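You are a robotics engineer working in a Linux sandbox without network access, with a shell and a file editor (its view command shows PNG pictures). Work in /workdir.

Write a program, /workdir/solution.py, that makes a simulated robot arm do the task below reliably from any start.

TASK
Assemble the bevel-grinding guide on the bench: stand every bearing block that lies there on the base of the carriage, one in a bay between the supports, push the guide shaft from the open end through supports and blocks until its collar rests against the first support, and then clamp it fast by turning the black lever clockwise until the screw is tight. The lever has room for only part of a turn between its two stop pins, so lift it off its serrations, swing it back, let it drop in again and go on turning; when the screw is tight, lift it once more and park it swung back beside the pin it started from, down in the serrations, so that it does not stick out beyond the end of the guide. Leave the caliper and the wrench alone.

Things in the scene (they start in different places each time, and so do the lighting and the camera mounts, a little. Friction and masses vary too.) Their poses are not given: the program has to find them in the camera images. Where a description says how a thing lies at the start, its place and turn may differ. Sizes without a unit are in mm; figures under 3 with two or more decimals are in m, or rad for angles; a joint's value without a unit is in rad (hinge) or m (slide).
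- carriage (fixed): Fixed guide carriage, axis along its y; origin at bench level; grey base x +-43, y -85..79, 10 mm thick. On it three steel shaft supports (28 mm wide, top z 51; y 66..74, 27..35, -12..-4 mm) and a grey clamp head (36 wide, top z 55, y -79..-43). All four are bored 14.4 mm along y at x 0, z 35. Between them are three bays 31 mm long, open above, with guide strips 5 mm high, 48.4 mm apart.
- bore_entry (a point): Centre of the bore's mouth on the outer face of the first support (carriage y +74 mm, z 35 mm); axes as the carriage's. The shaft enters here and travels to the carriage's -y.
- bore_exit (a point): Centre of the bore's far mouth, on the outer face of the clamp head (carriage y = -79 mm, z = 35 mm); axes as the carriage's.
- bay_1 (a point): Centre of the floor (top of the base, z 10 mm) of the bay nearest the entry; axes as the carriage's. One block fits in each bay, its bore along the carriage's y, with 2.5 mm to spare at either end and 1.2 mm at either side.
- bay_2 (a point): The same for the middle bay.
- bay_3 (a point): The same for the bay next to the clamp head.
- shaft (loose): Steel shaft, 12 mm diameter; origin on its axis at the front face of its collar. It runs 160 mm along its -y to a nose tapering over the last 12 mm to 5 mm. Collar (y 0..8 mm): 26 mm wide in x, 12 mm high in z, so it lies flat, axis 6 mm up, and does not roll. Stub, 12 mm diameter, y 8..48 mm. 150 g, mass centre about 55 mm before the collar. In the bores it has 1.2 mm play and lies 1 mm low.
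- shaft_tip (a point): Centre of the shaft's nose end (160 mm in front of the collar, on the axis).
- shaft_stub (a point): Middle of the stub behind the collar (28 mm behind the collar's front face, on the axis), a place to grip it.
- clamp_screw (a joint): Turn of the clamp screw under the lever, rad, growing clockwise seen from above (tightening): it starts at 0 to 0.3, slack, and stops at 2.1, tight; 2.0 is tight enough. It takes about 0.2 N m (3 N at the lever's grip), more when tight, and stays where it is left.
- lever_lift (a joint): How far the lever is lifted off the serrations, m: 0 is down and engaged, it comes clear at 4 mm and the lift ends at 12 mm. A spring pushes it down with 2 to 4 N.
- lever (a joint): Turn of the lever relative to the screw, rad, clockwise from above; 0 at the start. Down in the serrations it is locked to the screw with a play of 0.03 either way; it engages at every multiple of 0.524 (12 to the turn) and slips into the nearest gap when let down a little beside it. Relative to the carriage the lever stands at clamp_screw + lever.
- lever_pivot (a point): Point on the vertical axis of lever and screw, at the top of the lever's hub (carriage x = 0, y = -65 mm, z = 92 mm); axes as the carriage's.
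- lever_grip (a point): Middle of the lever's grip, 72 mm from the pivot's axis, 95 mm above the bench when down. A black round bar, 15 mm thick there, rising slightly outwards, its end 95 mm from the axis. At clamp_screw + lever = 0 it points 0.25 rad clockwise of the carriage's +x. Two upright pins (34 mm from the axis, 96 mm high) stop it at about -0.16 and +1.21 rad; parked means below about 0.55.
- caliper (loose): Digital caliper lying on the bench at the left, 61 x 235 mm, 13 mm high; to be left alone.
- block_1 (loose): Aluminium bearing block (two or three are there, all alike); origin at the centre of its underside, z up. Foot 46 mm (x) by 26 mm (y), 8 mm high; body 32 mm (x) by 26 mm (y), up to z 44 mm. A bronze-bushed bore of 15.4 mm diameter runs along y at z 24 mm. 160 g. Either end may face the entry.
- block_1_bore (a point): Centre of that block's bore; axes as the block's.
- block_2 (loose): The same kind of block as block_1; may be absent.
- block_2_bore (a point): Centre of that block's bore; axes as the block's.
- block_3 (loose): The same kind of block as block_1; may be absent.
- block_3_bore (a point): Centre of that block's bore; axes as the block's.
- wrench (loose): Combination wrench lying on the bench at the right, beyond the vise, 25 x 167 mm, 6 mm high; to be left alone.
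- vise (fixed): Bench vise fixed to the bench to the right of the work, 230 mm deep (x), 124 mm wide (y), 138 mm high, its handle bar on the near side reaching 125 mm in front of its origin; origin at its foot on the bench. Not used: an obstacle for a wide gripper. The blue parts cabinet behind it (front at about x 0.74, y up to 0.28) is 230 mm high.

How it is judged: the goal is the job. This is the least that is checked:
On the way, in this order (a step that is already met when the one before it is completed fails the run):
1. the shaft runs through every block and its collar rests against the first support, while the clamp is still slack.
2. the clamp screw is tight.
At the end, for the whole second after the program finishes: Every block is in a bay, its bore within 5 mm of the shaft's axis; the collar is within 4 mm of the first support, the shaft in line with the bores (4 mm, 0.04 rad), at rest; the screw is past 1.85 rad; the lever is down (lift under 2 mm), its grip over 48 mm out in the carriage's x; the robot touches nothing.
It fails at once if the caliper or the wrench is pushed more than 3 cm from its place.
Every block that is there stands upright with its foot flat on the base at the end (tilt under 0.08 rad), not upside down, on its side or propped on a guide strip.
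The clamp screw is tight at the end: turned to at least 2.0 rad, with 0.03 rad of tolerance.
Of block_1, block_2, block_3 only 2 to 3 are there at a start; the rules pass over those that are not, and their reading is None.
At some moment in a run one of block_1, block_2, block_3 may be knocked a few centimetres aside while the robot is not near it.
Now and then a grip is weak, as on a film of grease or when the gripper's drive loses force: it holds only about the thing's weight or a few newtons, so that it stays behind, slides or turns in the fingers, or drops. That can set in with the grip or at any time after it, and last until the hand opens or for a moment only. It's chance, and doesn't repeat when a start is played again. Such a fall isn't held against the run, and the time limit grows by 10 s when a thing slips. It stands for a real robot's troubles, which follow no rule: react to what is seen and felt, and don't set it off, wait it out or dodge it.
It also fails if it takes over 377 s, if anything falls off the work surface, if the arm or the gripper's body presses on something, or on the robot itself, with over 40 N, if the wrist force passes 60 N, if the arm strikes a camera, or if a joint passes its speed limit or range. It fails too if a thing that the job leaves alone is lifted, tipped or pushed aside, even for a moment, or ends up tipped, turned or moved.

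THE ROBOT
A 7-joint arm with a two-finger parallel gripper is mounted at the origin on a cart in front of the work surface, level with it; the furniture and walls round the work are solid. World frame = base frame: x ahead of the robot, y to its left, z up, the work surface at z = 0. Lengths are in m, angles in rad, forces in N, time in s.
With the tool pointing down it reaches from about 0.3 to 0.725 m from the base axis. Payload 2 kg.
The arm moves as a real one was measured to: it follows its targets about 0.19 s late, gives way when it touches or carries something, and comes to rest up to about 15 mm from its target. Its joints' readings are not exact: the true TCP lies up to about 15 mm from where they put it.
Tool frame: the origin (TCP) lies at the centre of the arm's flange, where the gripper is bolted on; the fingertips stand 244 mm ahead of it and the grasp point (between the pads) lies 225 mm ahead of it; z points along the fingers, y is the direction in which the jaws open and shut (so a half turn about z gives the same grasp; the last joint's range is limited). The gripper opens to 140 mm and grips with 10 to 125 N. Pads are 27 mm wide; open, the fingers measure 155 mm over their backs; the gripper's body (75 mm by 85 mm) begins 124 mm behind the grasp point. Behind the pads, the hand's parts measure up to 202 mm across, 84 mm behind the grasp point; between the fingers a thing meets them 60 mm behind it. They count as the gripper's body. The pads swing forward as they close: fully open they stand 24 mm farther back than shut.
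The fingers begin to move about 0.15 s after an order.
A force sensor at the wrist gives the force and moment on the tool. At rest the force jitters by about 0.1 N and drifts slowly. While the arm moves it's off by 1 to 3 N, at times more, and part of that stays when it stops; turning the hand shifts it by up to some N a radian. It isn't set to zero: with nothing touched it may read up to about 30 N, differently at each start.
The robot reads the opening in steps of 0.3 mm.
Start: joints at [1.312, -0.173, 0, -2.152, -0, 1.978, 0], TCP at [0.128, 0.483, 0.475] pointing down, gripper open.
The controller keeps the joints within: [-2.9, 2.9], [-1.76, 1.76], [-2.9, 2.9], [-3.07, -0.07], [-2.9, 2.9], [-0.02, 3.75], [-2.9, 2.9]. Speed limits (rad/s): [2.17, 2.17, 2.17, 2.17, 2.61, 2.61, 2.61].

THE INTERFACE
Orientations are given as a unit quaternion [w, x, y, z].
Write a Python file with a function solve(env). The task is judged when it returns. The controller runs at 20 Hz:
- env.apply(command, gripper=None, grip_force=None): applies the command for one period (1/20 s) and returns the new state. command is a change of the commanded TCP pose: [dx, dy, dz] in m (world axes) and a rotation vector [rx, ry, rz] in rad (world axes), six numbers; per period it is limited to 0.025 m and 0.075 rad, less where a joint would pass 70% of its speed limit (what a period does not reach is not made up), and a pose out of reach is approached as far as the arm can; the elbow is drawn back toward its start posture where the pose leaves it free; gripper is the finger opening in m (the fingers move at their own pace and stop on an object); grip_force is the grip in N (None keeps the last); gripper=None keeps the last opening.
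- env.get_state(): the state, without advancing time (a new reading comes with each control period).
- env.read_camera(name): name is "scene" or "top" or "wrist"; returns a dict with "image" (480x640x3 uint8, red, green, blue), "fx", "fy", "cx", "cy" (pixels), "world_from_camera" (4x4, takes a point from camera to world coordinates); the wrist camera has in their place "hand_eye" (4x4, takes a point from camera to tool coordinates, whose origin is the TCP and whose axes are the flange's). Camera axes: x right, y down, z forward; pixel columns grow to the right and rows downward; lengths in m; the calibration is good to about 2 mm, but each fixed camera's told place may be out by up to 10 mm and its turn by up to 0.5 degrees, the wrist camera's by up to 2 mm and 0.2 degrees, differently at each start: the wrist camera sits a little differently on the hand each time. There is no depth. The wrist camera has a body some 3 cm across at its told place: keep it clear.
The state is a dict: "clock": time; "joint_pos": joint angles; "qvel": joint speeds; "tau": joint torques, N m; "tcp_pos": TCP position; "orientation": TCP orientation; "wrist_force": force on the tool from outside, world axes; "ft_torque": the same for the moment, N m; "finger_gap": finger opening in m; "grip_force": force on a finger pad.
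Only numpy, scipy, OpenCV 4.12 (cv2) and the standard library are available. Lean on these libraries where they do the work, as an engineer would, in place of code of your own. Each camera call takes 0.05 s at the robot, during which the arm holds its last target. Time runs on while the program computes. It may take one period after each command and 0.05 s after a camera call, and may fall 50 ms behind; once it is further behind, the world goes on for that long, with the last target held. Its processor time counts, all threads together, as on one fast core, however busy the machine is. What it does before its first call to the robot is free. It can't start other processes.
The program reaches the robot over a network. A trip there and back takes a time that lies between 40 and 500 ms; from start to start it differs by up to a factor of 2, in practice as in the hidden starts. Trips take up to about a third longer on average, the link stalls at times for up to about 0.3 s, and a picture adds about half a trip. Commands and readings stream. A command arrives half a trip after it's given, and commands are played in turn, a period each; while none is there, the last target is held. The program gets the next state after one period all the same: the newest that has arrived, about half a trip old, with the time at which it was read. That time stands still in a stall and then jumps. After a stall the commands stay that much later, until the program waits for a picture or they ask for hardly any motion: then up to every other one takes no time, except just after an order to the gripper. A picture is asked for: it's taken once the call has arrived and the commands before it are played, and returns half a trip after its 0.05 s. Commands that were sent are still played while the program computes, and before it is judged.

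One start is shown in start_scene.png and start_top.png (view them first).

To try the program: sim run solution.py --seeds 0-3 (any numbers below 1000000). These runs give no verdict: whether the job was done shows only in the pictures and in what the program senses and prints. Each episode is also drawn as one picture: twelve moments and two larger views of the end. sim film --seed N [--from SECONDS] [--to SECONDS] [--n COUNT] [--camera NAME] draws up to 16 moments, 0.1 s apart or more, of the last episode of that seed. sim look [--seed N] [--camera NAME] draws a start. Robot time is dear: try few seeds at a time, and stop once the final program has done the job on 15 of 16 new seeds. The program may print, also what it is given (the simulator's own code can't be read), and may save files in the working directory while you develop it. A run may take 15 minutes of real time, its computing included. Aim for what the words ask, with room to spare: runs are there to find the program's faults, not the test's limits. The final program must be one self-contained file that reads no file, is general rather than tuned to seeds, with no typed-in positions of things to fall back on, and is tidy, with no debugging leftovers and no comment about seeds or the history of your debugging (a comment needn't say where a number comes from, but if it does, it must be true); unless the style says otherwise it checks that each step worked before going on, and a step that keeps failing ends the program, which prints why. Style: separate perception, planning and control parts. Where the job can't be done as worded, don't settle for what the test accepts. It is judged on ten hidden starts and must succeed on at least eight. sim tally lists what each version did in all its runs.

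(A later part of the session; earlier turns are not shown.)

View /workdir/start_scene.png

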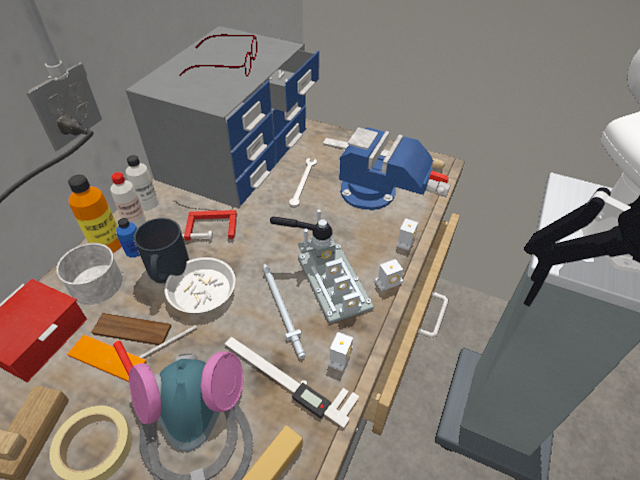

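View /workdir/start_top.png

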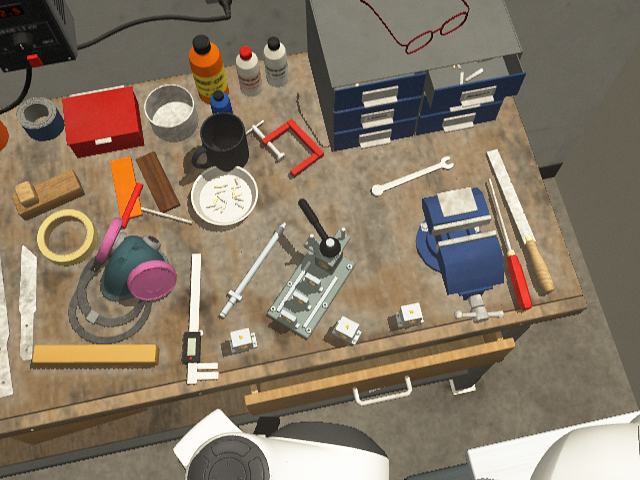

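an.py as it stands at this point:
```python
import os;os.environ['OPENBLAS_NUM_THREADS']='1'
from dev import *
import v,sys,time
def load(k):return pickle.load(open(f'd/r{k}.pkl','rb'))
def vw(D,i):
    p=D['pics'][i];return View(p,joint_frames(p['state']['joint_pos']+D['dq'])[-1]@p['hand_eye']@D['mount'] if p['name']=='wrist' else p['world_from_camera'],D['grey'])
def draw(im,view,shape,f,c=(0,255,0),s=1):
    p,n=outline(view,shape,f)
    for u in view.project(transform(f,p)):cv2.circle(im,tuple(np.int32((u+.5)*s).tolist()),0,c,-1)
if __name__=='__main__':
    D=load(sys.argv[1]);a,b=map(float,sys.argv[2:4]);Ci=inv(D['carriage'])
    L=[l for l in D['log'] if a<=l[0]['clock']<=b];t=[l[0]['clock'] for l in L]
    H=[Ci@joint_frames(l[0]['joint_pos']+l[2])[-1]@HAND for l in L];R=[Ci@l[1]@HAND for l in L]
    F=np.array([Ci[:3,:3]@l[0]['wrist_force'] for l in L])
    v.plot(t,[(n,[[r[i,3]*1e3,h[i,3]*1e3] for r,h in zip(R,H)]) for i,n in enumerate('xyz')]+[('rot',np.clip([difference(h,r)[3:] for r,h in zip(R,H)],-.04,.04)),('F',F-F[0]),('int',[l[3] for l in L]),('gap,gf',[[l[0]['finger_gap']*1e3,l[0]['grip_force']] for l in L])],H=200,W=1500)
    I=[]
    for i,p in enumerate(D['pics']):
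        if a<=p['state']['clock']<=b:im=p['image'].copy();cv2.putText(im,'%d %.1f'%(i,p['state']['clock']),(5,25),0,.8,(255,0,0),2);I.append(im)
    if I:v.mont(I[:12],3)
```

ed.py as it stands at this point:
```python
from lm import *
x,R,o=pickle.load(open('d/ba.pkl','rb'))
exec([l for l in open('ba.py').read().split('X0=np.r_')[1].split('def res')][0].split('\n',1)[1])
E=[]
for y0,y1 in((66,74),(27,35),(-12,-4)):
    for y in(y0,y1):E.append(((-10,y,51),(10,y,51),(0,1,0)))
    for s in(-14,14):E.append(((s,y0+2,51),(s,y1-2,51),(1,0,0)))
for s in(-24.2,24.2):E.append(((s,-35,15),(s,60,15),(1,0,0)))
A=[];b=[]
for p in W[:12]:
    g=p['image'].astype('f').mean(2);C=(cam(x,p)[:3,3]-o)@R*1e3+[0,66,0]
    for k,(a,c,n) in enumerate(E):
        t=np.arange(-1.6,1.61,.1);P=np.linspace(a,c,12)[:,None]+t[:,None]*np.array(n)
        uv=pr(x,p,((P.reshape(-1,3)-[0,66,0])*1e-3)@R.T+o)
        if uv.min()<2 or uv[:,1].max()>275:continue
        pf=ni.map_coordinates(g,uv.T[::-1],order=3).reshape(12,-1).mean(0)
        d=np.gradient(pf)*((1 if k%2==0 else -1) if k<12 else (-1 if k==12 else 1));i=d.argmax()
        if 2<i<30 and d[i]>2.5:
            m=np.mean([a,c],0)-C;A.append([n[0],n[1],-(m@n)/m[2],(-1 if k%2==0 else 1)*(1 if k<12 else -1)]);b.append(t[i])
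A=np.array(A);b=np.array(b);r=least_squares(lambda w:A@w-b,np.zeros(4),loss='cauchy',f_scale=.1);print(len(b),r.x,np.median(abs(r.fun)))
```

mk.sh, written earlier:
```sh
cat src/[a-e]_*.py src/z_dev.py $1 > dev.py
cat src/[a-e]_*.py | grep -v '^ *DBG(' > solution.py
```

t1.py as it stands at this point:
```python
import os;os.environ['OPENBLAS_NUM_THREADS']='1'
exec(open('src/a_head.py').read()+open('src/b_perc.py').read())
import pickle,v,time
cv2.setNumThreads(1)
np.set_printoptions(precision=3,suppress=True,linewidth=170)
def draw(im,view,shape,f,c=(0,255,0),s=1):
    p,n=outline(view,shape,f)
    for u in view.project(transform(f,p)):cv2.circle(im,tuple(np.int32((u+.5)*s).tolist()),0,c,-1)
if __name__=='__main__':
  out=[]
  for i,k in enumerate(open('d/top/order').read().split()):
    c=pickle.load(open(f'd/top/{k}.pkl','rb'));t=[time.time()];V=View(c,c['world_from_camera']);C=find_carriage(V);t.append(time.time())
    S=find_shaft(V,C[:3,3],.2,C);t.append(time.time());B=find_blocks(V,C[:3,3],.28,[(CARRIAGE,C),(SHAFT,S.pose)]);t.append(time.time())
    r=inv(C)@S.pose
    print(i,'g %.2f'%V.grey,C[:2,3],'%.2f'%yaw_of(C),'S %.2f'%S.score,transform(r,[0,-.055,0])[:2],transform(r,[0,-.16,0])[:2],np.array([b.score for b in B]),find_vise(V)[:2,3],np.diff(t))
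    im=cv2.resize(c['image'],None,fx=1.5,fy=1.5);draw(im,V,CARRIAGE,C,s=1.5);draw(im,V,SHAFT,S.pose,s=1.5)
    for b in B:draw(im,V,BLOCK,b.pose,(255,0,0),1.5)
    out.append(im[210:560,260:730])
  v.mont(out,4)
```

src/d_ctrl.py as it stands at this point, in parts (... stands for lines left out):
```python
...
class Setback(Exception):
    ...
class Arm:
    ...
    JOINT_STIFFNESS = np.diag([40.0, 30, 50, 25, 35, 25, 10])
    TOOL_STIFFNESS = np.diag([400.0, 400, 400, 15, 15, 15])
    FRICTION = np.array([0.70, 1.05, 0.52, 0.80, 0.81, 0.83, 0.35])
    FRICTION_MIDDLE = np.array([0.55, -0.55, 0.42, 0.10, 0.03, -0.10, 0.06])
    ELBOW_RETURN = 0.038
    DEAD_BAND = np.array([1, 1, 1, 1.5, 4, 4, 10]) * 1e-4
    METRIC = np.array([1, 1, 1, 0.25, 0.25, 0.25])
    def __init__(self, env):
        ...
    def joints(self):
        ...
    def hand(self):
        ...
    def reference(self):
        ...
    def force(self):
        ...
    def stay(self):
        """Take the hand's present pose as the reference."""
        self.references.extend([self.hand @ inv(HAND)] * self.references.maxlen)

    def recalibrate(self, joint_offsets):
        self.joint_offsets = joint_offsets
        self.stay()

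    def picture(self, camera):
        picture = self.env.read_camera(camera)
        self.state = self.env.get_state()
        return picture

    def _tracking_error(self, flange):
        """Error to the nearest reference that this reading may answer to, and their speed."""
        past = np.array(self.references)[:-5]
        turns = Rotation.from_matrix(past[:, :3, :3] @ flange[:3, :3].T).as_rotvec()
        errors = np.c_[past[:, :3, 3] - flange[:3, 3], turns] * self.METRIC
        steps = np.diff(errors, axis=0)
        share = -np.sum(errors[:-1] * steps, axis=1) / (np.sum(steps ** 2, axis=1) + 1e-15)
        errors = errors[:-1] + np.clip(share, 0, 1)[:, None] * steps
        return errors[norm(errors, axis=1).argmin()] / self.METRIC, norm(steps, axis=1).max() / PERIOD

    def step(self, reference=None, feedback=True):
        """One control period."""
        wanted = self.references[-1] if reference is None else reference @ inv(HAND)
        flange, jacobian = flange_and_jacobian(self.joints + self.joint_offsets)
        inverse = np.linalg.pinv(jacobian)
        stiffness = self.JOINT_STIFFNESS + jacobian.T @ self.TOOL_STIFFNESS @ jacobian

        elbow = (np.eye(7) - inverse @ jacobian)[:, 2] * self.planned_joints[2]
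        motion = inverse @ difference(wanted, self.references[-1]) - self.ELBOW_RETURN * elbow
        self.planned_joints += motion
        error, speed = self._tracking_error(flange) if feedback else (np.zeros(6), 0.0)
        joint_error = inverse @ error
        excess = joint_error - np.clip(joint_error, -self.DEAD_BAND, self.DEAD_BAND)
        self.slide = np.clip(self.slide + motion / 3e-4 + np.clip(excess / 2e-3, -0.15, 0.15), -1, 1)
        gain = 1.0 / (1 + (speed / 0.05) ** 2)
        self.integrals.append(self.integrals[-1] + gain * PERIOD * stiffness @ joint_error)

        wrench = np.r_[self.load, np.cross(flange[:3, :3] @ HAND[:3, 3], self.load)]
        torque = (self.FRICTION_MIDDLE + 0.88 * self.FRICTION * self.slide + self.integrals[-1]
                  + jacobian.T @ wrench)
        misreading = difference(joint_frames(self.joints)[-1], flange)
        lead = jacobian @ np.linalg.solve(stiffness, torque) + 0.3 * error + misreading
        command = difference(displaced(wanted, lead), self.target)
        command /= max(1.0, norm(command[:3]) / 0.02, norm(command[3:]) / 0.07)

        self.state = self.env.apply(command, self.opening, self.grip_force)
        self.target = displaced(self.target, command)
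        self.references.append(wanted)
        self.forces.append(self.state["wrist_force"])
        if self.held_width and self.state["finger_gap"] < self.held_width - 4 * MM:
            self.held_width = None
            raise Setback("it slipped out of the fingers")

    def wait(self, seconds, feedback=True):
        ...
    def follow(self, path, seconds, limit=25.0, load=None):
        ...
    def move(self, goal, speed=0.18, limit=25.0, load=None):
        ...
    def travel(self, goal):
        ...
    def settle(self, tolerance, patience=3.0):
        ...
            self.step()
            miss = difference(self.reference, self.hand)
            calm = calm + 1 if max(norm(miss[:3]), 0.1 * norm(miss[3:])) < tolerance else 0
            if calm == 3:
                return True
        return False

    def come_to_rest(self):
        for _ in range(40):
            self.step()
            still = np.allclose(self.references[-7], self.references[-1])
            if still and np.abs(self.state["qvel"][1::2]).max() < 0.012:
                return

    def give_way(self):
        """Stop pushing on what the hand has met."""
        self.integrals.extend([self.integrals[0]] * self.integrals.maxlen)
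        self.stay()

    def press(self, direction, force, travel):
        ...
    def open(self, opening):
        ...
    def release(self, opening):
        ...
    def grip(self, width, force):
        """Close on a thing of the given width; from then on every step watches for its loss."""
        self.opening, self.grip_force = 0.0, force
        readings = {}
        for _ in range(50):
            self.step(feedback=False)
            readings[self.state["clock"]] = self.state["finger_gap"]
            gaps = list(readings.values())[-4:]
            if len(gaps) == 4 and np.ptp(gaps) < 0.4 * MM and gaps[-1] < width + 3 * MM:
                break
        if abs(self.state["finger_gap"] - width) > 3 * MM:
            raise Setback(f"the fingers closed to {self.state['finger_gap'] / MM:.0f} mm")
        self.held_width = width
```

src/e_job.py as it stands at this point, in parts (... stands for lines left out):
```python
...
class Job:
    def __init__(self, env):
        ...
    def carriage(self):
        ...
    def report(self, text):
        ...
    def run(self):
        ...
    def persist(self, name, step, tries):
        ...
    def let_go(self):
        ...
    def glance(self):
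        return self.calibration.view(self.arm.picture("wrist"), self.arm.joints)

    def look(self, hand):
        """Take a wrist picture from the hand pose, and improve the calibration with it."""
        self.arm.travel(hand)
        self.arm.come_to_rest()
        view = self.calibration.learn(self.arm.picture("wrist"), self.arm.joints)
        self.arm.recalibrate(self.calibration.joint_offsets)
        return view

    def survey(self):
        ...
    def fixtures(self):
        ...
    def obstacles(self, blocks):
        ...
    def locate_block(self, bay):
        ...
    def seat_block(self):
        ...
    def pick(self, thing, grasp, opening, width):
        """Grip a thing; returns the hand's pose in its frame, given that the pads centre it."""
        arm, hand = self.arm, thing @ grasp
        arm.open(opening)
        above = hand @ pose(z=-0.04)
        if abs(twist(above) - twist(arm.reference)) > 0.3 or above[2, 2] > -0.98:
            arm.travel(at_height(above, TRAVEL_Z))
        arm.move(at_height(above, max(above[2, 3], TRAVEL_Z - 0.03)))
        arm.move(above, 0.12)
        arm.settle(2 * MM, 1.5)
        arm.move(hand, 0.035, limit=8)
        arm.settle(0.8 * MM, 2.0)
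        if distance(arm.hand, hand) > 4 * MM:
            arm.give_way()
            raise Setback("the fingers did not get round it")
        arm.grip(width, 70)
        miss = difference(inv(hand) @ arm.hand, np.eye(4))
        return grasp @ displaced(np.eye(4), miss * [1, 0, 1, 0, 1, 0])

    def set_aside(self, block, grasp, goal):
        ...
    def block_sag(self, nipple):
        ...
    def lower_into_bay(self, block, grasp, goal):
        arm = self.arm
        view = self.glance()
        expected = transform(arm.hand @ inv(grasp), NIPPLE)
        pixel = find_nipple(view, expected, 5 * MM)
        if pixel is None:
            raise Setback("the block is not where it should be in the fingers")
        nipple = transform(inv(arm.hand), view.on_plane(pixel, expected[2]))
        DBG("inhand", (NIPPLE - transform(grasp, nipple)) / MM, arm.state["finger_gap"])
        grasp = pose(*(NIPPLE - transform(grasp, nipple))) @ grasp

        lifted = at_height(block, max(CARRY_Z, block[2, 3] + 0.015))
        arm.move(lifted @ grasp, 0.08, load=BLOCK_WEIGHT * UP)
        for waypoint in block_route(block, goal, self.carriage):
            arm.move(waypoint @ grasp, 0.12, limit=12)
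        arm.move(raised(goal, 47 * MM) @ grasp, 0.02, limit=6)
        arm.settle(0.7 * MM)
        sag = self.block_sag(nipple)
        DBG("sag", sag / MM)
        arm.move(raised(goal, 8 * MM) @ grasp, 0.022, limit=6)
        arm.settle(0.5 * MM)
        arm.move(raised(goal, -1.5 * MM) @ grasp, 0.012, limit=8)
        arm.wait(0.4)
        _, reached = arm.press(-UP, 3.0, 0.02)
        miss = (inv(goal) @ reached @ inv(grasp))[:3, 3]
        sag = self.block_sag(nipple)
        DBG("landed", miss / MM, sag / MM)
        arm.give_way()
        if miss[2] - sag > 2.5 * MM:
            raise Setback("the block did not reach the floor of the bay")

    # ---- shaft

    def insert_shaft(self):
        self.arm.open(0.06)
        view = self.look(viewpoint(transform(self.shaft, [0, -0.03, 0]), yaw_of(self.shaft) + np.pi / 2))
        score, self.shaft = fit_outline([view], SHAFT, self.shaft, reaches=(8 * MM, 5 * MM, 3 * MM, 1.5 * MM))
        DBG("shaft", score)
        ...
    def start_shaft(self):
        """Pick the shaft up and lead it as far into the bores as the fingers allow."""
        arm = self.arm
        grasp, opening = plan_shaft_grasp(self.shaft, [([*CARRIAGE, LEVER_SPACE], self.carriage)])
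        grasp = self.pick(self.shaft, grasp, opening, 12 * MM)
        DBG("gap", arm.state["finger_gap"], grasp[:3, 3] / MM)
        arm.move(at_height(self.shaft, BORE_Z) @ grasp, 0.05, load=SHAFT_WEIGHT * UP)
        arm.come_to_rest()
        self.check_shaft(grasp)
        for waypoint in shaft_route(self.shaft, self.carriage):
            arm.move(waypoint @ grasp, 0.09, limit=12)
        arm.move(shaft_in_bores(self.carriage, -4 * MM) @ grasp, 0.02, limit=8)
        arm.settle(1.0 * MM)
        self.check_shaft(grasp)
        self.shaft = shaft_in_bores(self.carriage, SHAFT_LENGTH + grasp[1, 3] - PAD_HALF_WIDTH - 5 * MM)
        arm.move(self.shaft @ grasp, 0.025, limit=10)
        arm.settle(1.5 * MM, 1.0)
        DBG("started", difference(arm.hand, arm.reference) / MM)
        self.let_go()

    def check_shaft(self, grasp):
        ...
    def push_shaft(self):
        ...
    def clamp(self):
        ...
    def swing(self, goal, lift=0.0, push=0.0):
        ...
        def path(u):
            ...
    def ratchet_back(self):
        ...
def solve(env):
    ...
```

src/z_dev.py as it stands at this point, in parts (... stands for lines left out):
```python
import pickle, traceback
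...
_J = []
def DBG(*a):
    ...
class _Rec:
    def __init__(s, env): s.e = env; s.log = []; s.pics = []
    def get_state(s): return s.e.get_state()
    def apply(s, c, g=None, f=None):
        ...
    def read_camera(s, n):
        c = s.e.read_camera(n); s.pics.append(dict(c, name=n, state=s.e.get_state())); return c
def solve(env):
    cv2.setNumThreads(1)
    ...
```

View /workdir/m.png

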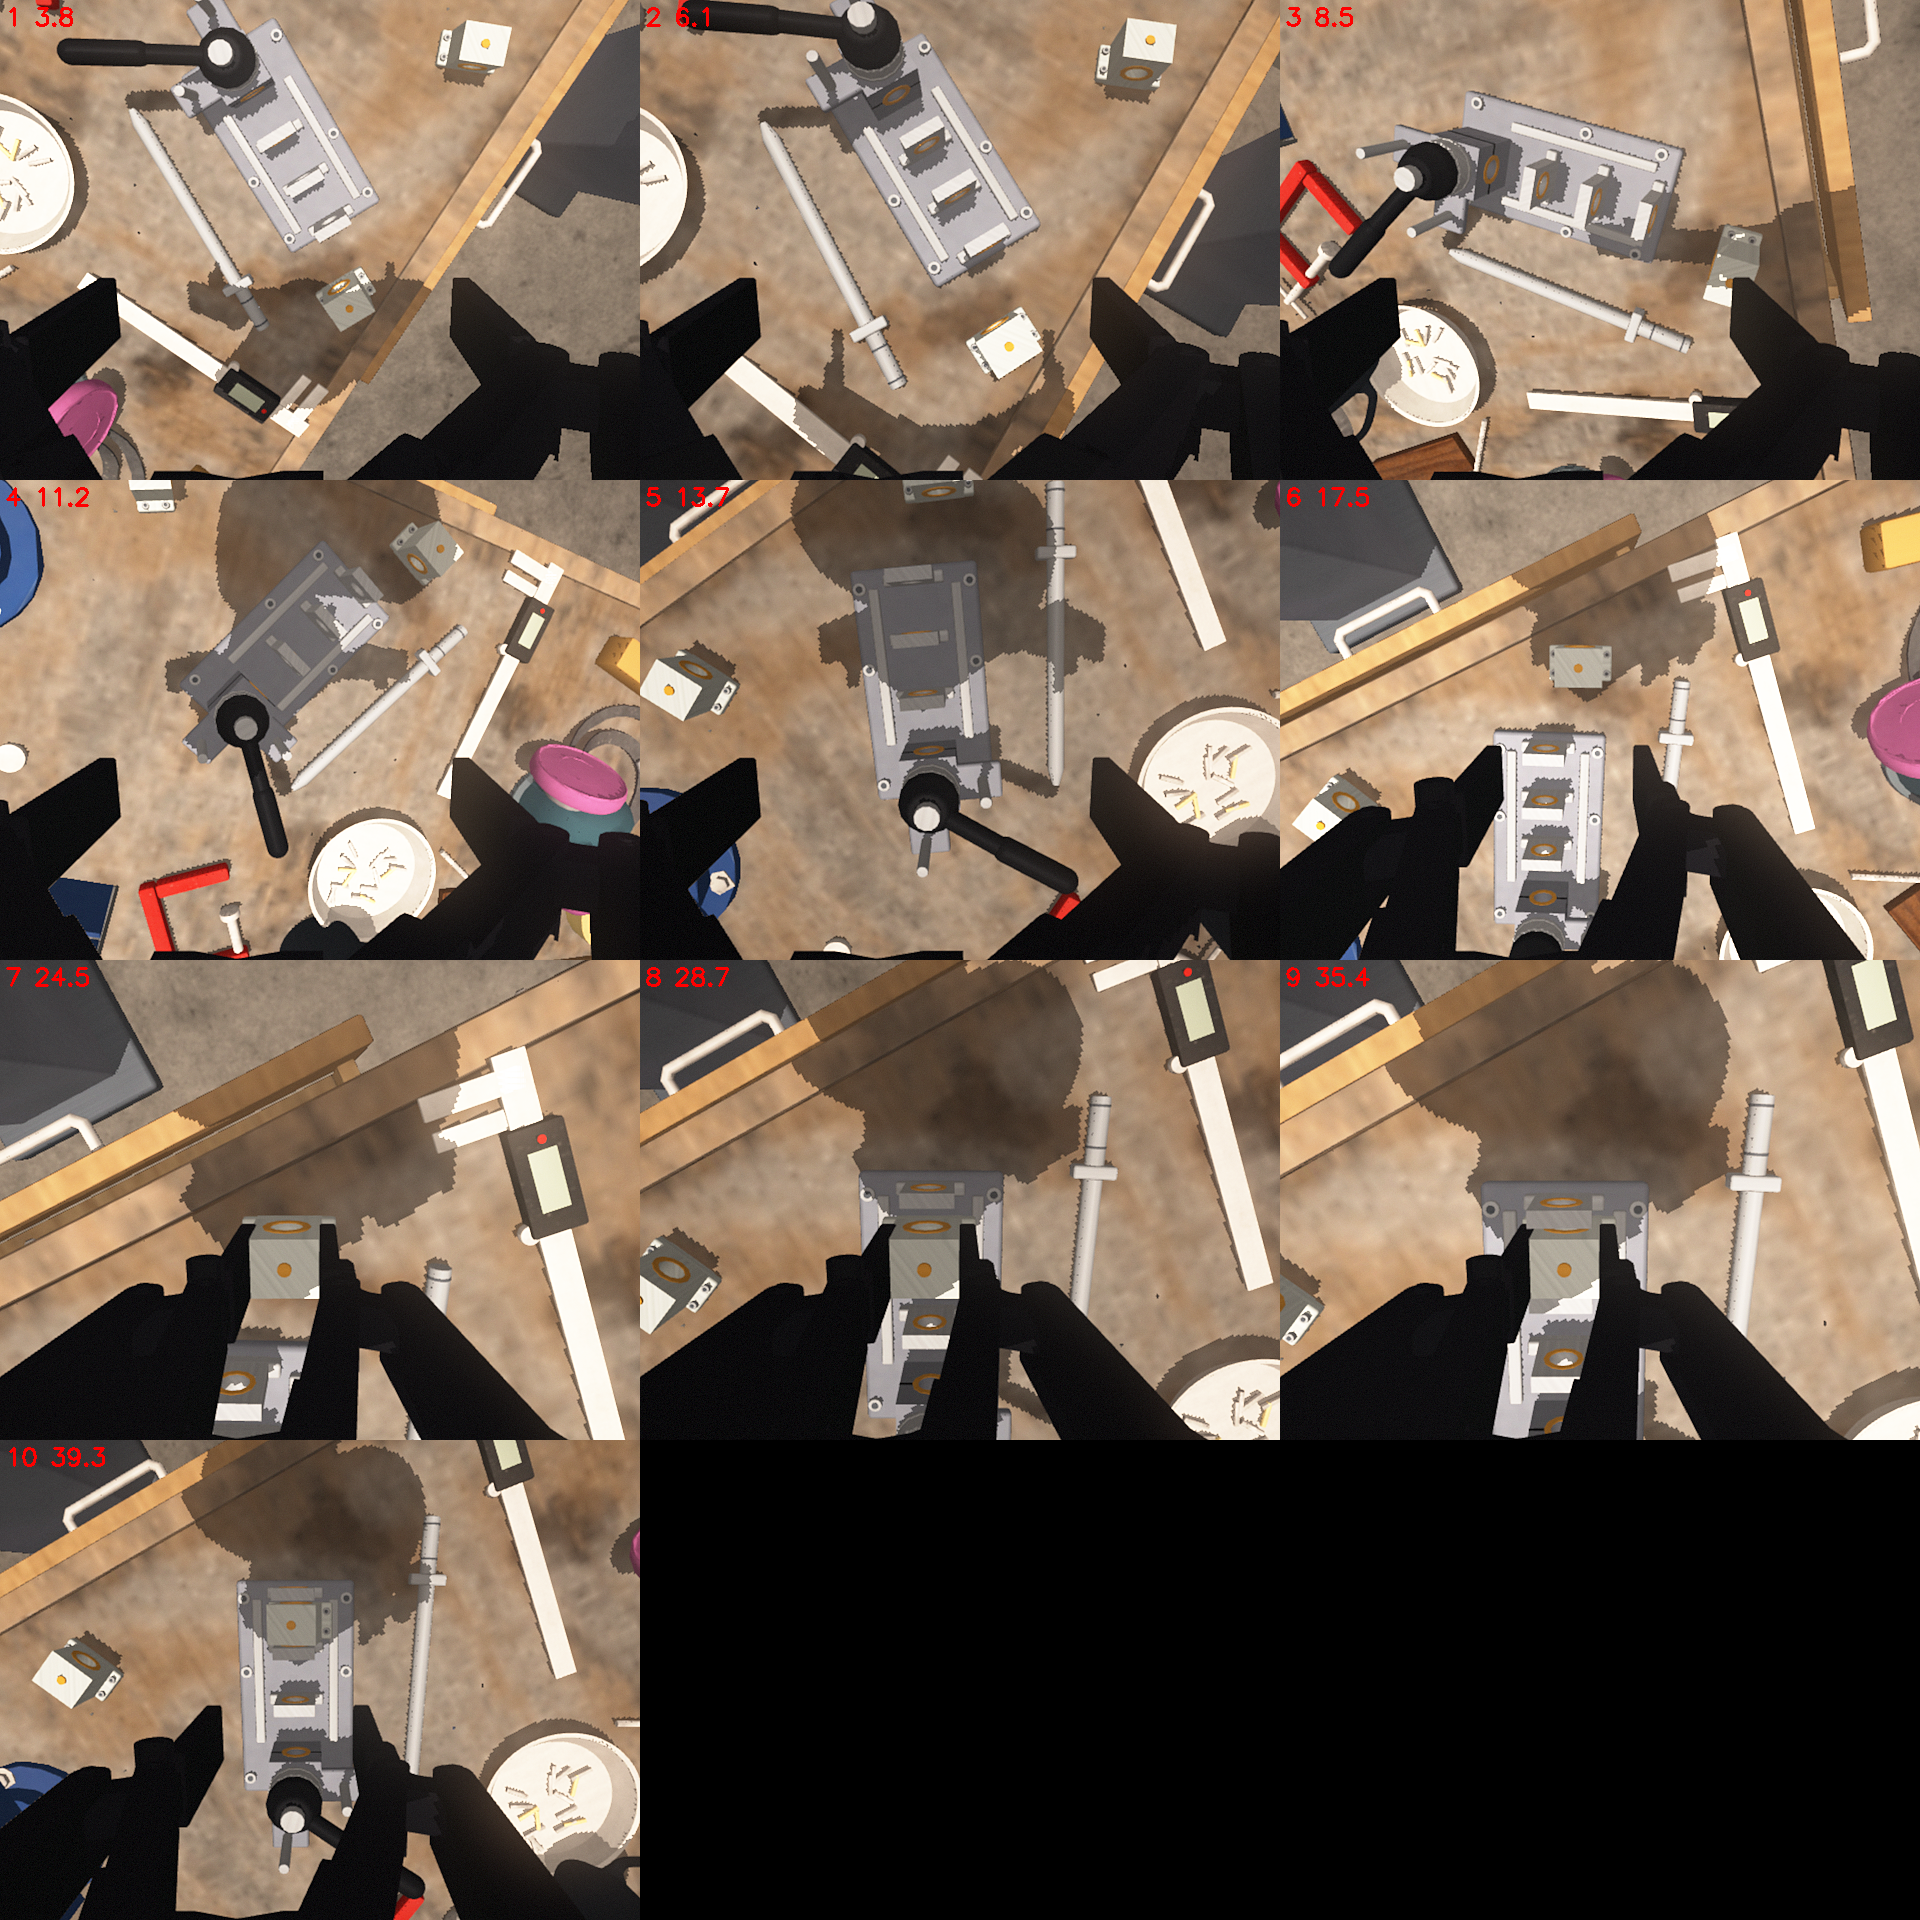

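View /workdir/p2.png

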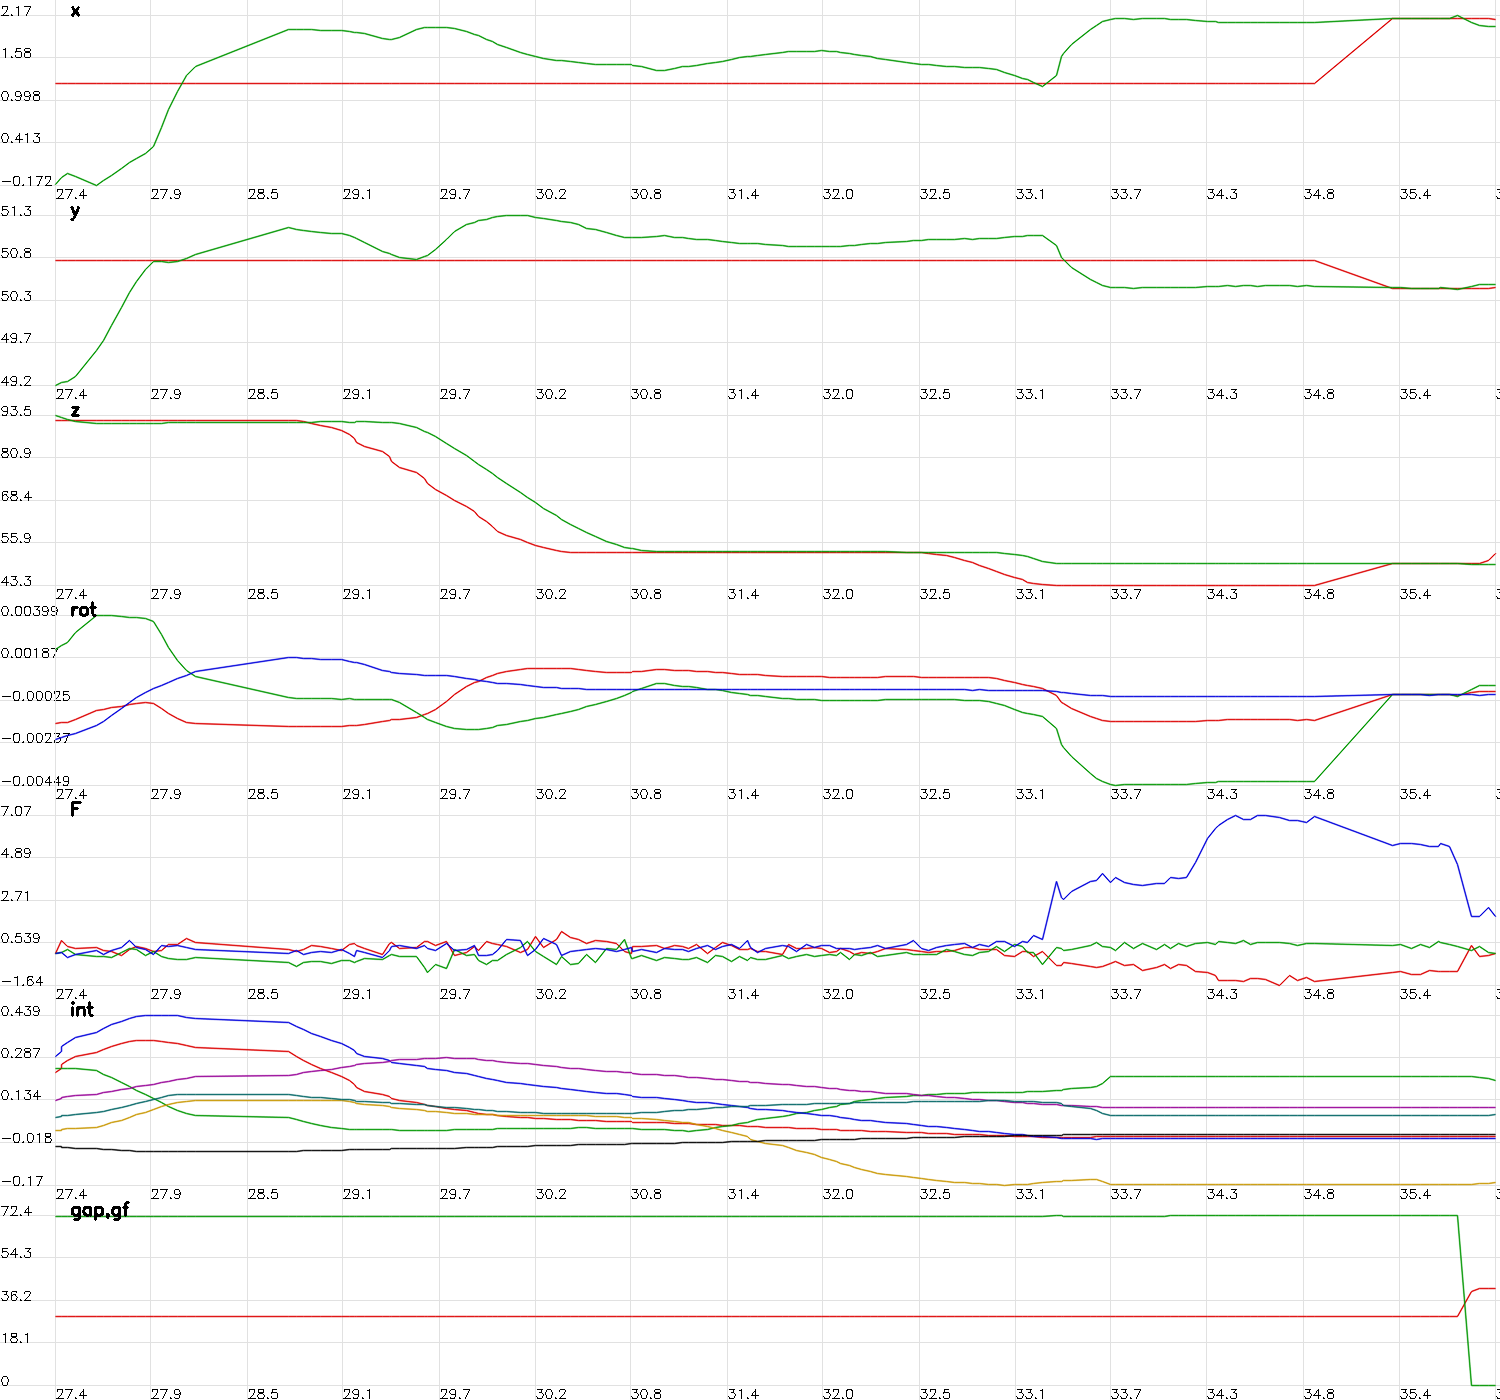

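```bash
cd /workdir; cat > t3.py <<'E'
from an import *
D=load(sys.argv[1]);C=D['carriage']
for i,p in enumerate(D['pics']):
    if p['name']!='wrist':continue
    V=vw(D,i);k,px=find_sockets(V,C,.012)
    print(i,'%.1f'%p['state']['clock'],k,(transform(inv(C),V.on_plane(px,.0135))-SOCKETS[k])[:,:2].ravel().round(4)*1e3,p['state']['qvel'].round(3),p['state']['joint_pos'].round(2))
print(p['hand_eye'])
E
python3 t3.py 99591
```

```text
1 3.8 [4 3 2 1 0] [ 0.1  0.1  0.   0.  -0.1  0.  -0.  -0.  -0.1 -0.1] [-0.041  0.001  0.035  0.001 -0.005 -0.002 -0.001] [ 0.86  0.19 -0.2  -1.81  0.04  2.   -1.45]
2 6.1 [4 3 2 1 0] [-0.1 -0.1 -0.1  0.   0.1  0.1 -0.1 -0.   0.   0. ] [-0.001  0.001  0.001 -0.001 -0.001  0.002 -0.001] [ 0.99  0.37 -0.13 -1.76 -0.27  2.03 -1.11]
3 8.5 [4 3 1 2 0] [-0.   0.3  0.1 -0.   0.3 -0.1 -0.1  0.   0.  -0.1] [-0.039 -0.     0.026 -0.001  0.002  0.027  0.001] [ 0.9  -0.03 -0.15 -2.33 -0.36  2.58 -0.3 ]
4 11.2 [1 3 0 2 4] [-0.  -0.  -0.1 -0.1  0.1 -0.  -0.  -0.2 -0.1 -0.2] [-0.05  -0.009  0.045  0.002 -0.    -0.001 -0.   ] [ 0.54  0.24 -0.16 -1.76  0.3   2.03 -0.05]
5 13.7 [0 1 2 4] [ 0.4  0.2  0.1  0.1  0.4 -0.   0.4 -0.2] [-0.014 -0.001  0.016  0.007 -0.005 -0.001  0.004] [ 0.67  0.28 -0.12 -1.84  0.02  2.14  1.12]
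6 17.5 [0 3 2 4] [-0.1 -0.2  0.2 -0.3 -0.1 -0.2  0.1  0. ] [-0.004 -0.002  0.002  0.009 -0.001 -0.001  0.   ] [ 0.75  0.16  0.   -1.95 -0.02  2.13  1.21]
7 24.5 [] [] [-0.001  0.001  0.    -0.001 -0.002  0.002  0.001] [ 0.79  0.32  0.02 -2.11 -0.03  2.45  1.29]
8 28.7 [0 4] [-1.2 -0.2 -1.   0.1] [-0.005 -0.002  0.004 -0.     0.001 -0.001  0.   ] [ 0.71  0.24 -0.04 -2.05 -0.01  2.32  1.16]
9 35.4 [1 0] [-1.6 -0.6 -1.6 -0.5] [ 0.001 -0.     0.001  0.001  0.002 -0.    -0.001] [ 0.69  0.31 -0.02 -2.08 -0.01  2.42  1.16]
10 39.3 [0 2 3 4] [-1.2  0.4 -1.1  0.6 -1.   0.4 -0.9  0.7] [ 0.002 -0.002  0.001  0.001 -0.001 -0.003 -0.001] [ 0.63  0.2  -0.03 -1.9  -0.01  2.12  1.11]
[[-0.001  0.978  0.207 -0.07 ]
 [-1.    -0.001 -0.    -0.014]
 [ 0.    -0.207  0.978  0.02 ]
 [ 0.     0.     0.     1.   ]]
```

```bash
cd /workdir; cat > t4.py <<'E'
from an import *
def tips(p):
    g=p['image'].astype('f').mean(2);m=ndimage.binary_opening(g<45,iterations=2);o=[]
    gap=p['state']['finger_gap'];
    for s in(-1,1):
        c=int(287+s*gap/2*(2250 if gap<.1 else 2400));r0=284 if gap>.1 else 272;e=[]
        for r in range(r0,r0+16):
            pr=g[r,c-14:c+15][::-s];d=np.diff(pr);i=np.argmax(pr>50);
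            if 3<i<25:w=np.clip(d[i-2:i+1],0,None);e.append(c-s*((w@np.arange(i-2,i+1))/w.sum()+.5-14))
        o.append(np.mean(e))
    return np.r_[p['state']['clock'],gap*1e3,o,np.mean(o)]
for p in load(sys.argv[1])['pics'][1:]:print(tips(p),p['hand_eye'][:3,3]*1e3,p['cx'],p['fx'])
for p in pickle.load(open('d/p1_75911.pkl','rb'))[1]:
    if p['name']=='wrist':print(tips(p))
D=load(sys.argv[1]);v.mont([cv2.resize(D['pics'][i]['image'][200:360,190:390],None,fx=4,fy=4,interpolation=cv2.INTER_CUBIC) for i in (6,7,10,9)],2)
E
python3 t4.py 99591 2>/dev/null
```

View /workdir/m.png

```text
[  3.75  139.988 116.272 451.515 283.893] [-69.648 -13.748  20.029] 320.0641868290146 496.77258057095605
[  6.117 139.988 116.399 451.522 283.96 ] [-69.648 -13.748  20.029] 320.0641868290146 496.77258057095605
[  8.5   139.988 116.399 451.656 284.028] [-69.648 -13.748  20.029] 320.0641868290146 496.77258057095605
[ 11.175 139.988 116.36      nan     nan] [-69.648 -13.748  20.029] 320.0641868290146 496.77258057095605
[ 13.708 139.988 116.427 451.5   283.963] [-69.648 -13.748  20.029] 320.0641868290146 496.77258057095605
[ 17.517  60.04  221.586 353.709 287.647] [-69.648 -13.748  20.029] 320.0641868290146 496.77258057095605
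[ 24.542  29.072 249.264 319.141 284.203] [-69.648 -13.748  20.029] 320.0641868290146 496.77258057095605
[ 28.708  29.072 249.254 319.128 284.191] [-69.648 -13.748  20.029] 320.0641868290146 496.77258057095605
[ 35.367  29.072 249.187 319.141 284.164] [-69.648 -13.748  20.029] 320.0641868290146 496.77258057095605
[ 39.283  60.04  221.747 352.205 286.976] [-69.648 -13.748  20.029] 320.0641868290146 496.77258057095605
[  5.425 139.988 120.521 456.17  288.345]
[  9.125 139.988 120.431 456.174 288.303]
[ 12.233 139.988 121.212 456.23  288.721]
[ 15.408 139.988 120.31  456.046 288.178]
[ 18.625 139.988 120.647 456.173 288.41 ]
[ 21.775 139.988 120.469     nan     nan]
[ 25.4    60.04  225.44  356.865 291.153]
[ 29.1    60.04  225.434 357.051 291.242]
[ 32.8   139.988 119.795 456.146 287.97 ]
[ 36.483 139.988 120.584 456.092 288.338]
[ 39.708  31.916 256.862 325.732 291.297]
[42.425  0.       nan    nan    nan]
[ 45.558 139.988 120.536 456.078 288.307]
[ 47.775 139.988 120.536 456.014 288.275]
[ 50.017 139.988 120.562 456.13  288.346]
[ 52.275 139.988 120.563 456.092 288.327]
[ 54.542 139.988 120.536 456.028 288.282]
[ 56.775 139.988 120.535 456.091 288.313]
[ 58.992 139.988 120.556 456.104 288.33 ]
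[ 61.292 139.988 120.549 456.084 288.316]
[ 63.517 139.988 120.542 455.892 288.217]
[ 65.867 139.988 120.555 456.034 288.295]
[ 68.067 139.988 120.557 456.104 288.33 ]
[ 70.325 139.988 120.543 456.09  288.317]
```

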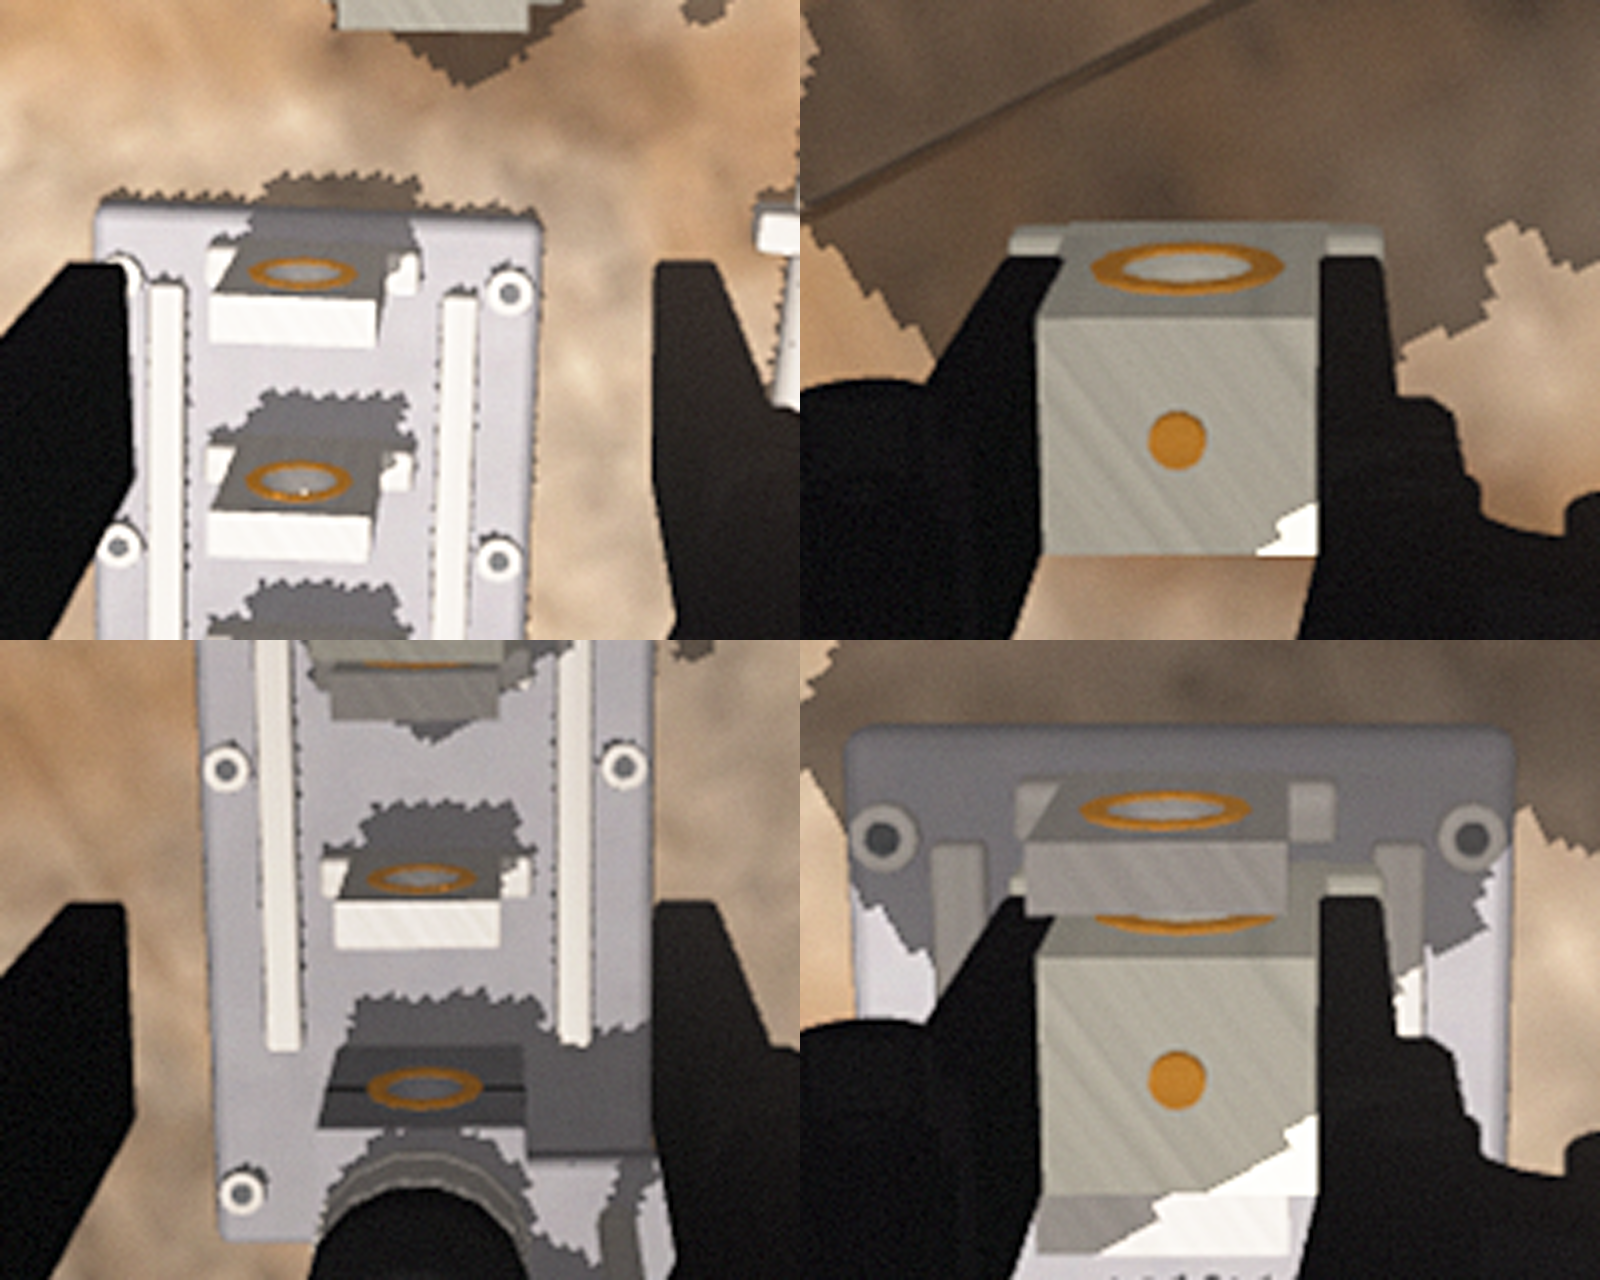

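```bash
cd /workdir; cat > t5.py <<'E'
from an import *
from scipy.interpolate import CubicHermiteSpline
D=load(sys.argv[1]);C=D['carriage']
S={s['clock']:s for s in [l[0] for l in D['log']]+[p['state'] for p in D['pics']]};t=np.array(sorted(S))
sp=CubicHermiteSpline(t,[S[k]['joint_pos'] for k in t],[S[k]['qvel'] for k in t])
for p in D['pics'][1:]:
    c=p['state']['clock'];i=np.searchsorted(t,c);h=lambda k:(joint_frames(S[k]['joint_pos'])[-1]@pose(z=.38))[:3,3]*1e3
    print(t[i-2:i+3]-c,[round(norm(h(k)-h(c)),2) for k in t[i-2:i+3]])
for lag in (-.05,0,.05,.1,.15,.2,.3):
    cal=Calibration(C)
    for i,p in enumerate(D['pics']):
        if p['name']!='wrist':continue
        V=vw(D,i);k,px=find_sockets(V,C,.012)
        if len(k)>1:cal.observations.append((V,sp(p['state']['clock']-lag),p['hand_eye'],k,px))
    r=least_squares(cal._residuals,cal.solution);print(lag,r.cost,np.median(abs(r.fun)),r.x)
E
python3 t5.py 99591
```

```text
[-0.5   -0.45   0.     0.092  0.142] [np.float64(0.97), np.float64(0.58), np.float64(0.0), np.float64(0.39), np.float64(0.48)]
[-0.508 -0.458  0.     0.108  0.158] [np.float64(1.58), np.float64(1.69), np.float64(0.0), np.float64(0.06), np.float64(0.07)]
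[-0.517 -0.467  0.     0.158  0.208] [np.float64(2.33), np.float64(2.06), np.float64(0.0), np.float64(0.85), np.float64(0.88)]
[-0.525 -0.475  0.     0.142  0.192] [np.float64(3.58), np.float64(2.77), np.float64(0.0), np.float64(0.61), np.float64(0.71)]
[-0.608 -0.533  0.     1.367  1.4  ] [np.float64(6.43), np.float64(5.85), np.float64(0.0), np.float64(0.37), np.float64(0.37)]
[-0.5   -0.417  0.     0.225  0.317] [np.float64(0.72), np.float64(0.97), np.float64(0.0), np.float64(0.94), np.float64(0.94)]
[-0.5   -0.425  0.     0.05   0.175] [np.float64(0.66), np.float64(0.0), np.float64(0.0), np.float64(0.0), np.float64(0.01)]
[-0.558 -0.508  0.     0.05   0.1  ] [np.float64(0.93), np.float64(0.76), np.float64(0.0), np.float64(0.03), np.float64(0.05)]
[-0.5   -0.45   0.     0.017  0.067] [np.float64(0.1), np.float64(0.09), np.float64(0.0), np.float64(0.01), np.float64(0.0)]
[-0.592 -0.542  0.   ] [np.float64(0.31), np.float64(0.32), np.float64(0.0)]
-0.05 158.78265293374102 1.1405695614937421 [ 0.091  0.923 -1.496 -0.324  2.19  -1.674 -1.292  2.384  0.54  -3.307 -0.764 -2.404 -1.051  0.096 -0.256 -0.104]
0 123.23838717871506 0.9428746042691467 [ 0.053  0.822 -1.085 -0.298  2.098 -1.612 -1.167  1.946  0.484 -2.896 -0.622 -1.595 -0.803  0.056 -0.144 -0.077]
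0.05 87.7483901669228 0.7015501744174102 [ 0.016  0.753 -0.695 -0.188  2.022 -1.57  -1.028  1.523  0.246 -2.352 -0.708 -0.8   -0.554  0.029 -0.026 -0.053]
0.1 60.797507874863385 0.5695971073636319 [-0.012  0.707 -0.421 -0.045  2.001 -1.544 -0.975  1.209 -0.027 -1.769 -0.821 -0.179 -0.371  0.022  0.074 -0.033]
0.15 44.360715554209804 0.5668155288099935 [-0.035  0.648 -0.214  0.082  2.004 -1.533 -0.974  1.054 -0.312 -1.144 -0.988  0.187 -0.272  0.021  0.158 -0.016]
0.2 36.582189023976426 0.5280828037204446 [-0.058  0.537 -0.005  0.143  2.012 -1.517 -0.938  1.121 -0.581 -0.486 -1.141  0.188 -0.269  0.012  0.238 -0.002]
0.3 88.34500482432541 0.6075004935647321 [-0.104  0.064  0.434 -0.044  2.049 -1.4   -0.723  1.568 -0.921  0.889 -1.053 -0.391 -0.399 -0.037  0.379  0.015]
```

```bash
cd /workdir; cat > ed.py <<'E'
def sub(f,*pairs):
    f={'a':'src/a_head.py','b':'src/b_perc.py','c':'src/c_plan.py','d':'src/d_ctrl.py','e':'src/e_job.py','z':'src/z_dev.py'}[f];s=open(f).read()
    for a,b in zip(pairs[::2],pairs[1::2]):
        if isinstance(a,tuple):
            i=s.index(a[0]);j=s.index(a[1],i+1);s=s[:i]+b+s[j:]
        else:
            assert s.count(a)==1,(a,s.count(a));s=s.replace(a,b)
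    open(f,'w').write(s)
E
python3 - <<'E'
from ed import sub
sub('d',("    def picture(","    def _tracking_error"),'''    def picture(self, camera):
        picture = self.env.read_camera(camera)
        self.state = self.env.get_state()
        return picture

    def wrist_picture(self):
        """A picture and its joint angles. They come with different delays, so the arm must rest."""
        for _ in range(10):
            joints, hand = self.joints, self.hand
            picture = self.picture("wrist")
            if norm(difference(self.hand, hand) * self.METRIC) < 0.4 * MM:
                break
        return picture, 0.3 * joints + 0.7 * self.joints

''',("    def come_to_rest","    def give_way"),"",
"self.held_width - 4 * MM","self.held_width - 3.5 * MM",
"if abs(self.state[\"finger_gap\"] - width) > 3 * MM:","if not -5 * MM < self.state[\"finger_gap\"] - width < 2.5 * MM:",
"self.held_width = width","self.held_width = self.state[\"finger_gap\"]")
sub('e','self.calibration.view(self.arm.picture("wrist"), self.arm.joints)','self.calibration.view(*self.arm.wrist_picture())',
'''        self.arm.come_to_rest()
        view = self.calibration.learn(self.arm.picture("wrist"), self.arm.joints)''','''        self.arm.wait(0.3, feedback=False)
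        view = self.calibration.learn(*self.arm.wrist_picture())''',
"arm.grip(width, 70)","arm.grip(width, 50)",
("        arm.move(raised(goal, 8 * MM) @ grasp, 0.022","    # ---- shaft"),'''        for aside in np.array([0, 1.4, -1.4, 2.8, -2.8]) * MM:
            hand = raised(goal, sag) @ pose(x=aside) @ grasp
            arm.move(raised(hand, 8 * MM), 0.022, limit=6 + 9 * bool(aside))
            arm.settle(0.5 * MM)
            arm.move(raised(hand, -2 * MM), 0.012, limit=8)
            arm.wait(0.5)
            sag = self.block_sag(nipple)
            miss = (inv(goal) @ arm.hand @ inv(grasp))[:3, 3]
            DBG("landed", miss / MM, sag / MM)
            arm.give_way()
            if miss[2] - sag < 2.5 * MM:
                return
        raise Setback("the block did not reach the floor of the bay")

''')
s=open('src/e_job.py').read().replace("arm.come_to_rest()","arm.wait(0.3)");open('src/e_job.py','w').write(s)
sub('z','c = s.e.read_camera(n); s.pics.append(dict(c, name=n, state=s.e.get_state())); return c','''c = s.e.read_camera(n)
        if s.pics and s.pics[-1]["tick"] == len(s.log) and s.pics[-1]["name"] == n: s.pics.pop()
        s.pics.append(dict(c, name=n, tick=len(s.log), state=s.e.get_state())); return c''')
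E
sh mk.sh; time sim run dev.py --seeds 1
```

```text
seed 1: ran (142.42 s, 2.18 s of it while the program computed)
  peaks (forces smoothed over 0.04 s; joint_speed as a share of its limit): {'wrist_N': 12.52, 'joint_speed': 0.58}
  printed:
      14.2 s  found 2 blocks
          24.5 inhand [ 0.087 -0.034 -0.   ] 0.03
          30.2 sag 0.0
          35.8 landed [ 0.308  0.117 -0.212] 0.25
      36.9 s  block in bay 1
          49.3 inhand [ 0.121  0.615 -0.   ] 0.03
          55.8 sag 0.0
          62.4 landed [-0.335 -0.733  0.311] 0.0
      63.4 s  block in bay 2
          66.5 shaft 1.0
          73.6 gap 0.0079 [ -0.    -55.499  14.582]
          75.5 held 0.9957 [   0.227 -160.25    -0.002] 0.0034
          80.6 held 0.8903 [   0.347 -160.895   -0.002] 0.0047
          84.8 started [-0.555  0.922 -0.147 -0.029 -0.548  2.131]
          88.3 partly 0.9892 [-0.431  0.626 -2.   ]
          95.1 pushed [-0.015 -0.291  0.209]
          97.6 home 0.4767 [ 0.151 -0.014  0.   ]
      97.6 s  shaft home
          102.8 lever 0.295
          107.2 gap 0.012 [ 0.292 -0.   ]
          110.5 swing 1.14 [ 1.136 -0.   ] [ -0.11  -10.255  -5.771]
          111.4 swing 1.1063 [1.115 0.   ] [  0.716 -12.386  -6.968]
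          113.8 lifted [1.101 0.008] [ -0.942 -12.65  -10.335]
          118.5 swing 0.0591 [0.063 0.008] [  0.478 -14.24  -10.015]
          119.5 down [ 0.056 -0.   ] [  0.377 -13.475  -6.127]
          124.0 swing 1.0828 [1.074 0.   ] [ 0.162 -9.996 -7.072]
          125.9 press 1.0 [ 1.114 -0.   ] 1.0828
          126.4 swing 1.0844 [1.079 0.   ] [ -0.146 -10.773  -6.966]
          127.5 lifted [1.077 0.009] [ -0.958 -12.451  -9.848]
          132.3 swing 0.0372 [0.042 0.008] [ -0.051 -14.332  -9.97 ]
          133.3 down [0.031 0.   ] [  0.951 -13.44   -7.237]
          134.2 swing 0.0356 [0.042 0.   ] [ -0.384 -12.59   -5.459]
          136.1 press 1.0 [0.073 0.   ] 0.0356
          136.8 swing 0.0056 [0.007 0.   ] [  0.278 -14.038  -6.654]
          140.8 lever 0.0
     140.8 s  done
    dump 99591 cal [ 0.204 -0.033  0.308 -0.339  1.748 -1.249 -0.745  0.849 -0.009  0.513  0.213  0.489 -0.152  0.398 -0.561  0.049] 9 0.3612000458598671 0.03385374671369823
seed 1 drawn, picture: /workdir/pics/film_48_1.png
1 run

real	4m46.884s
user	0m0.041s
sys	0m0.005s
```

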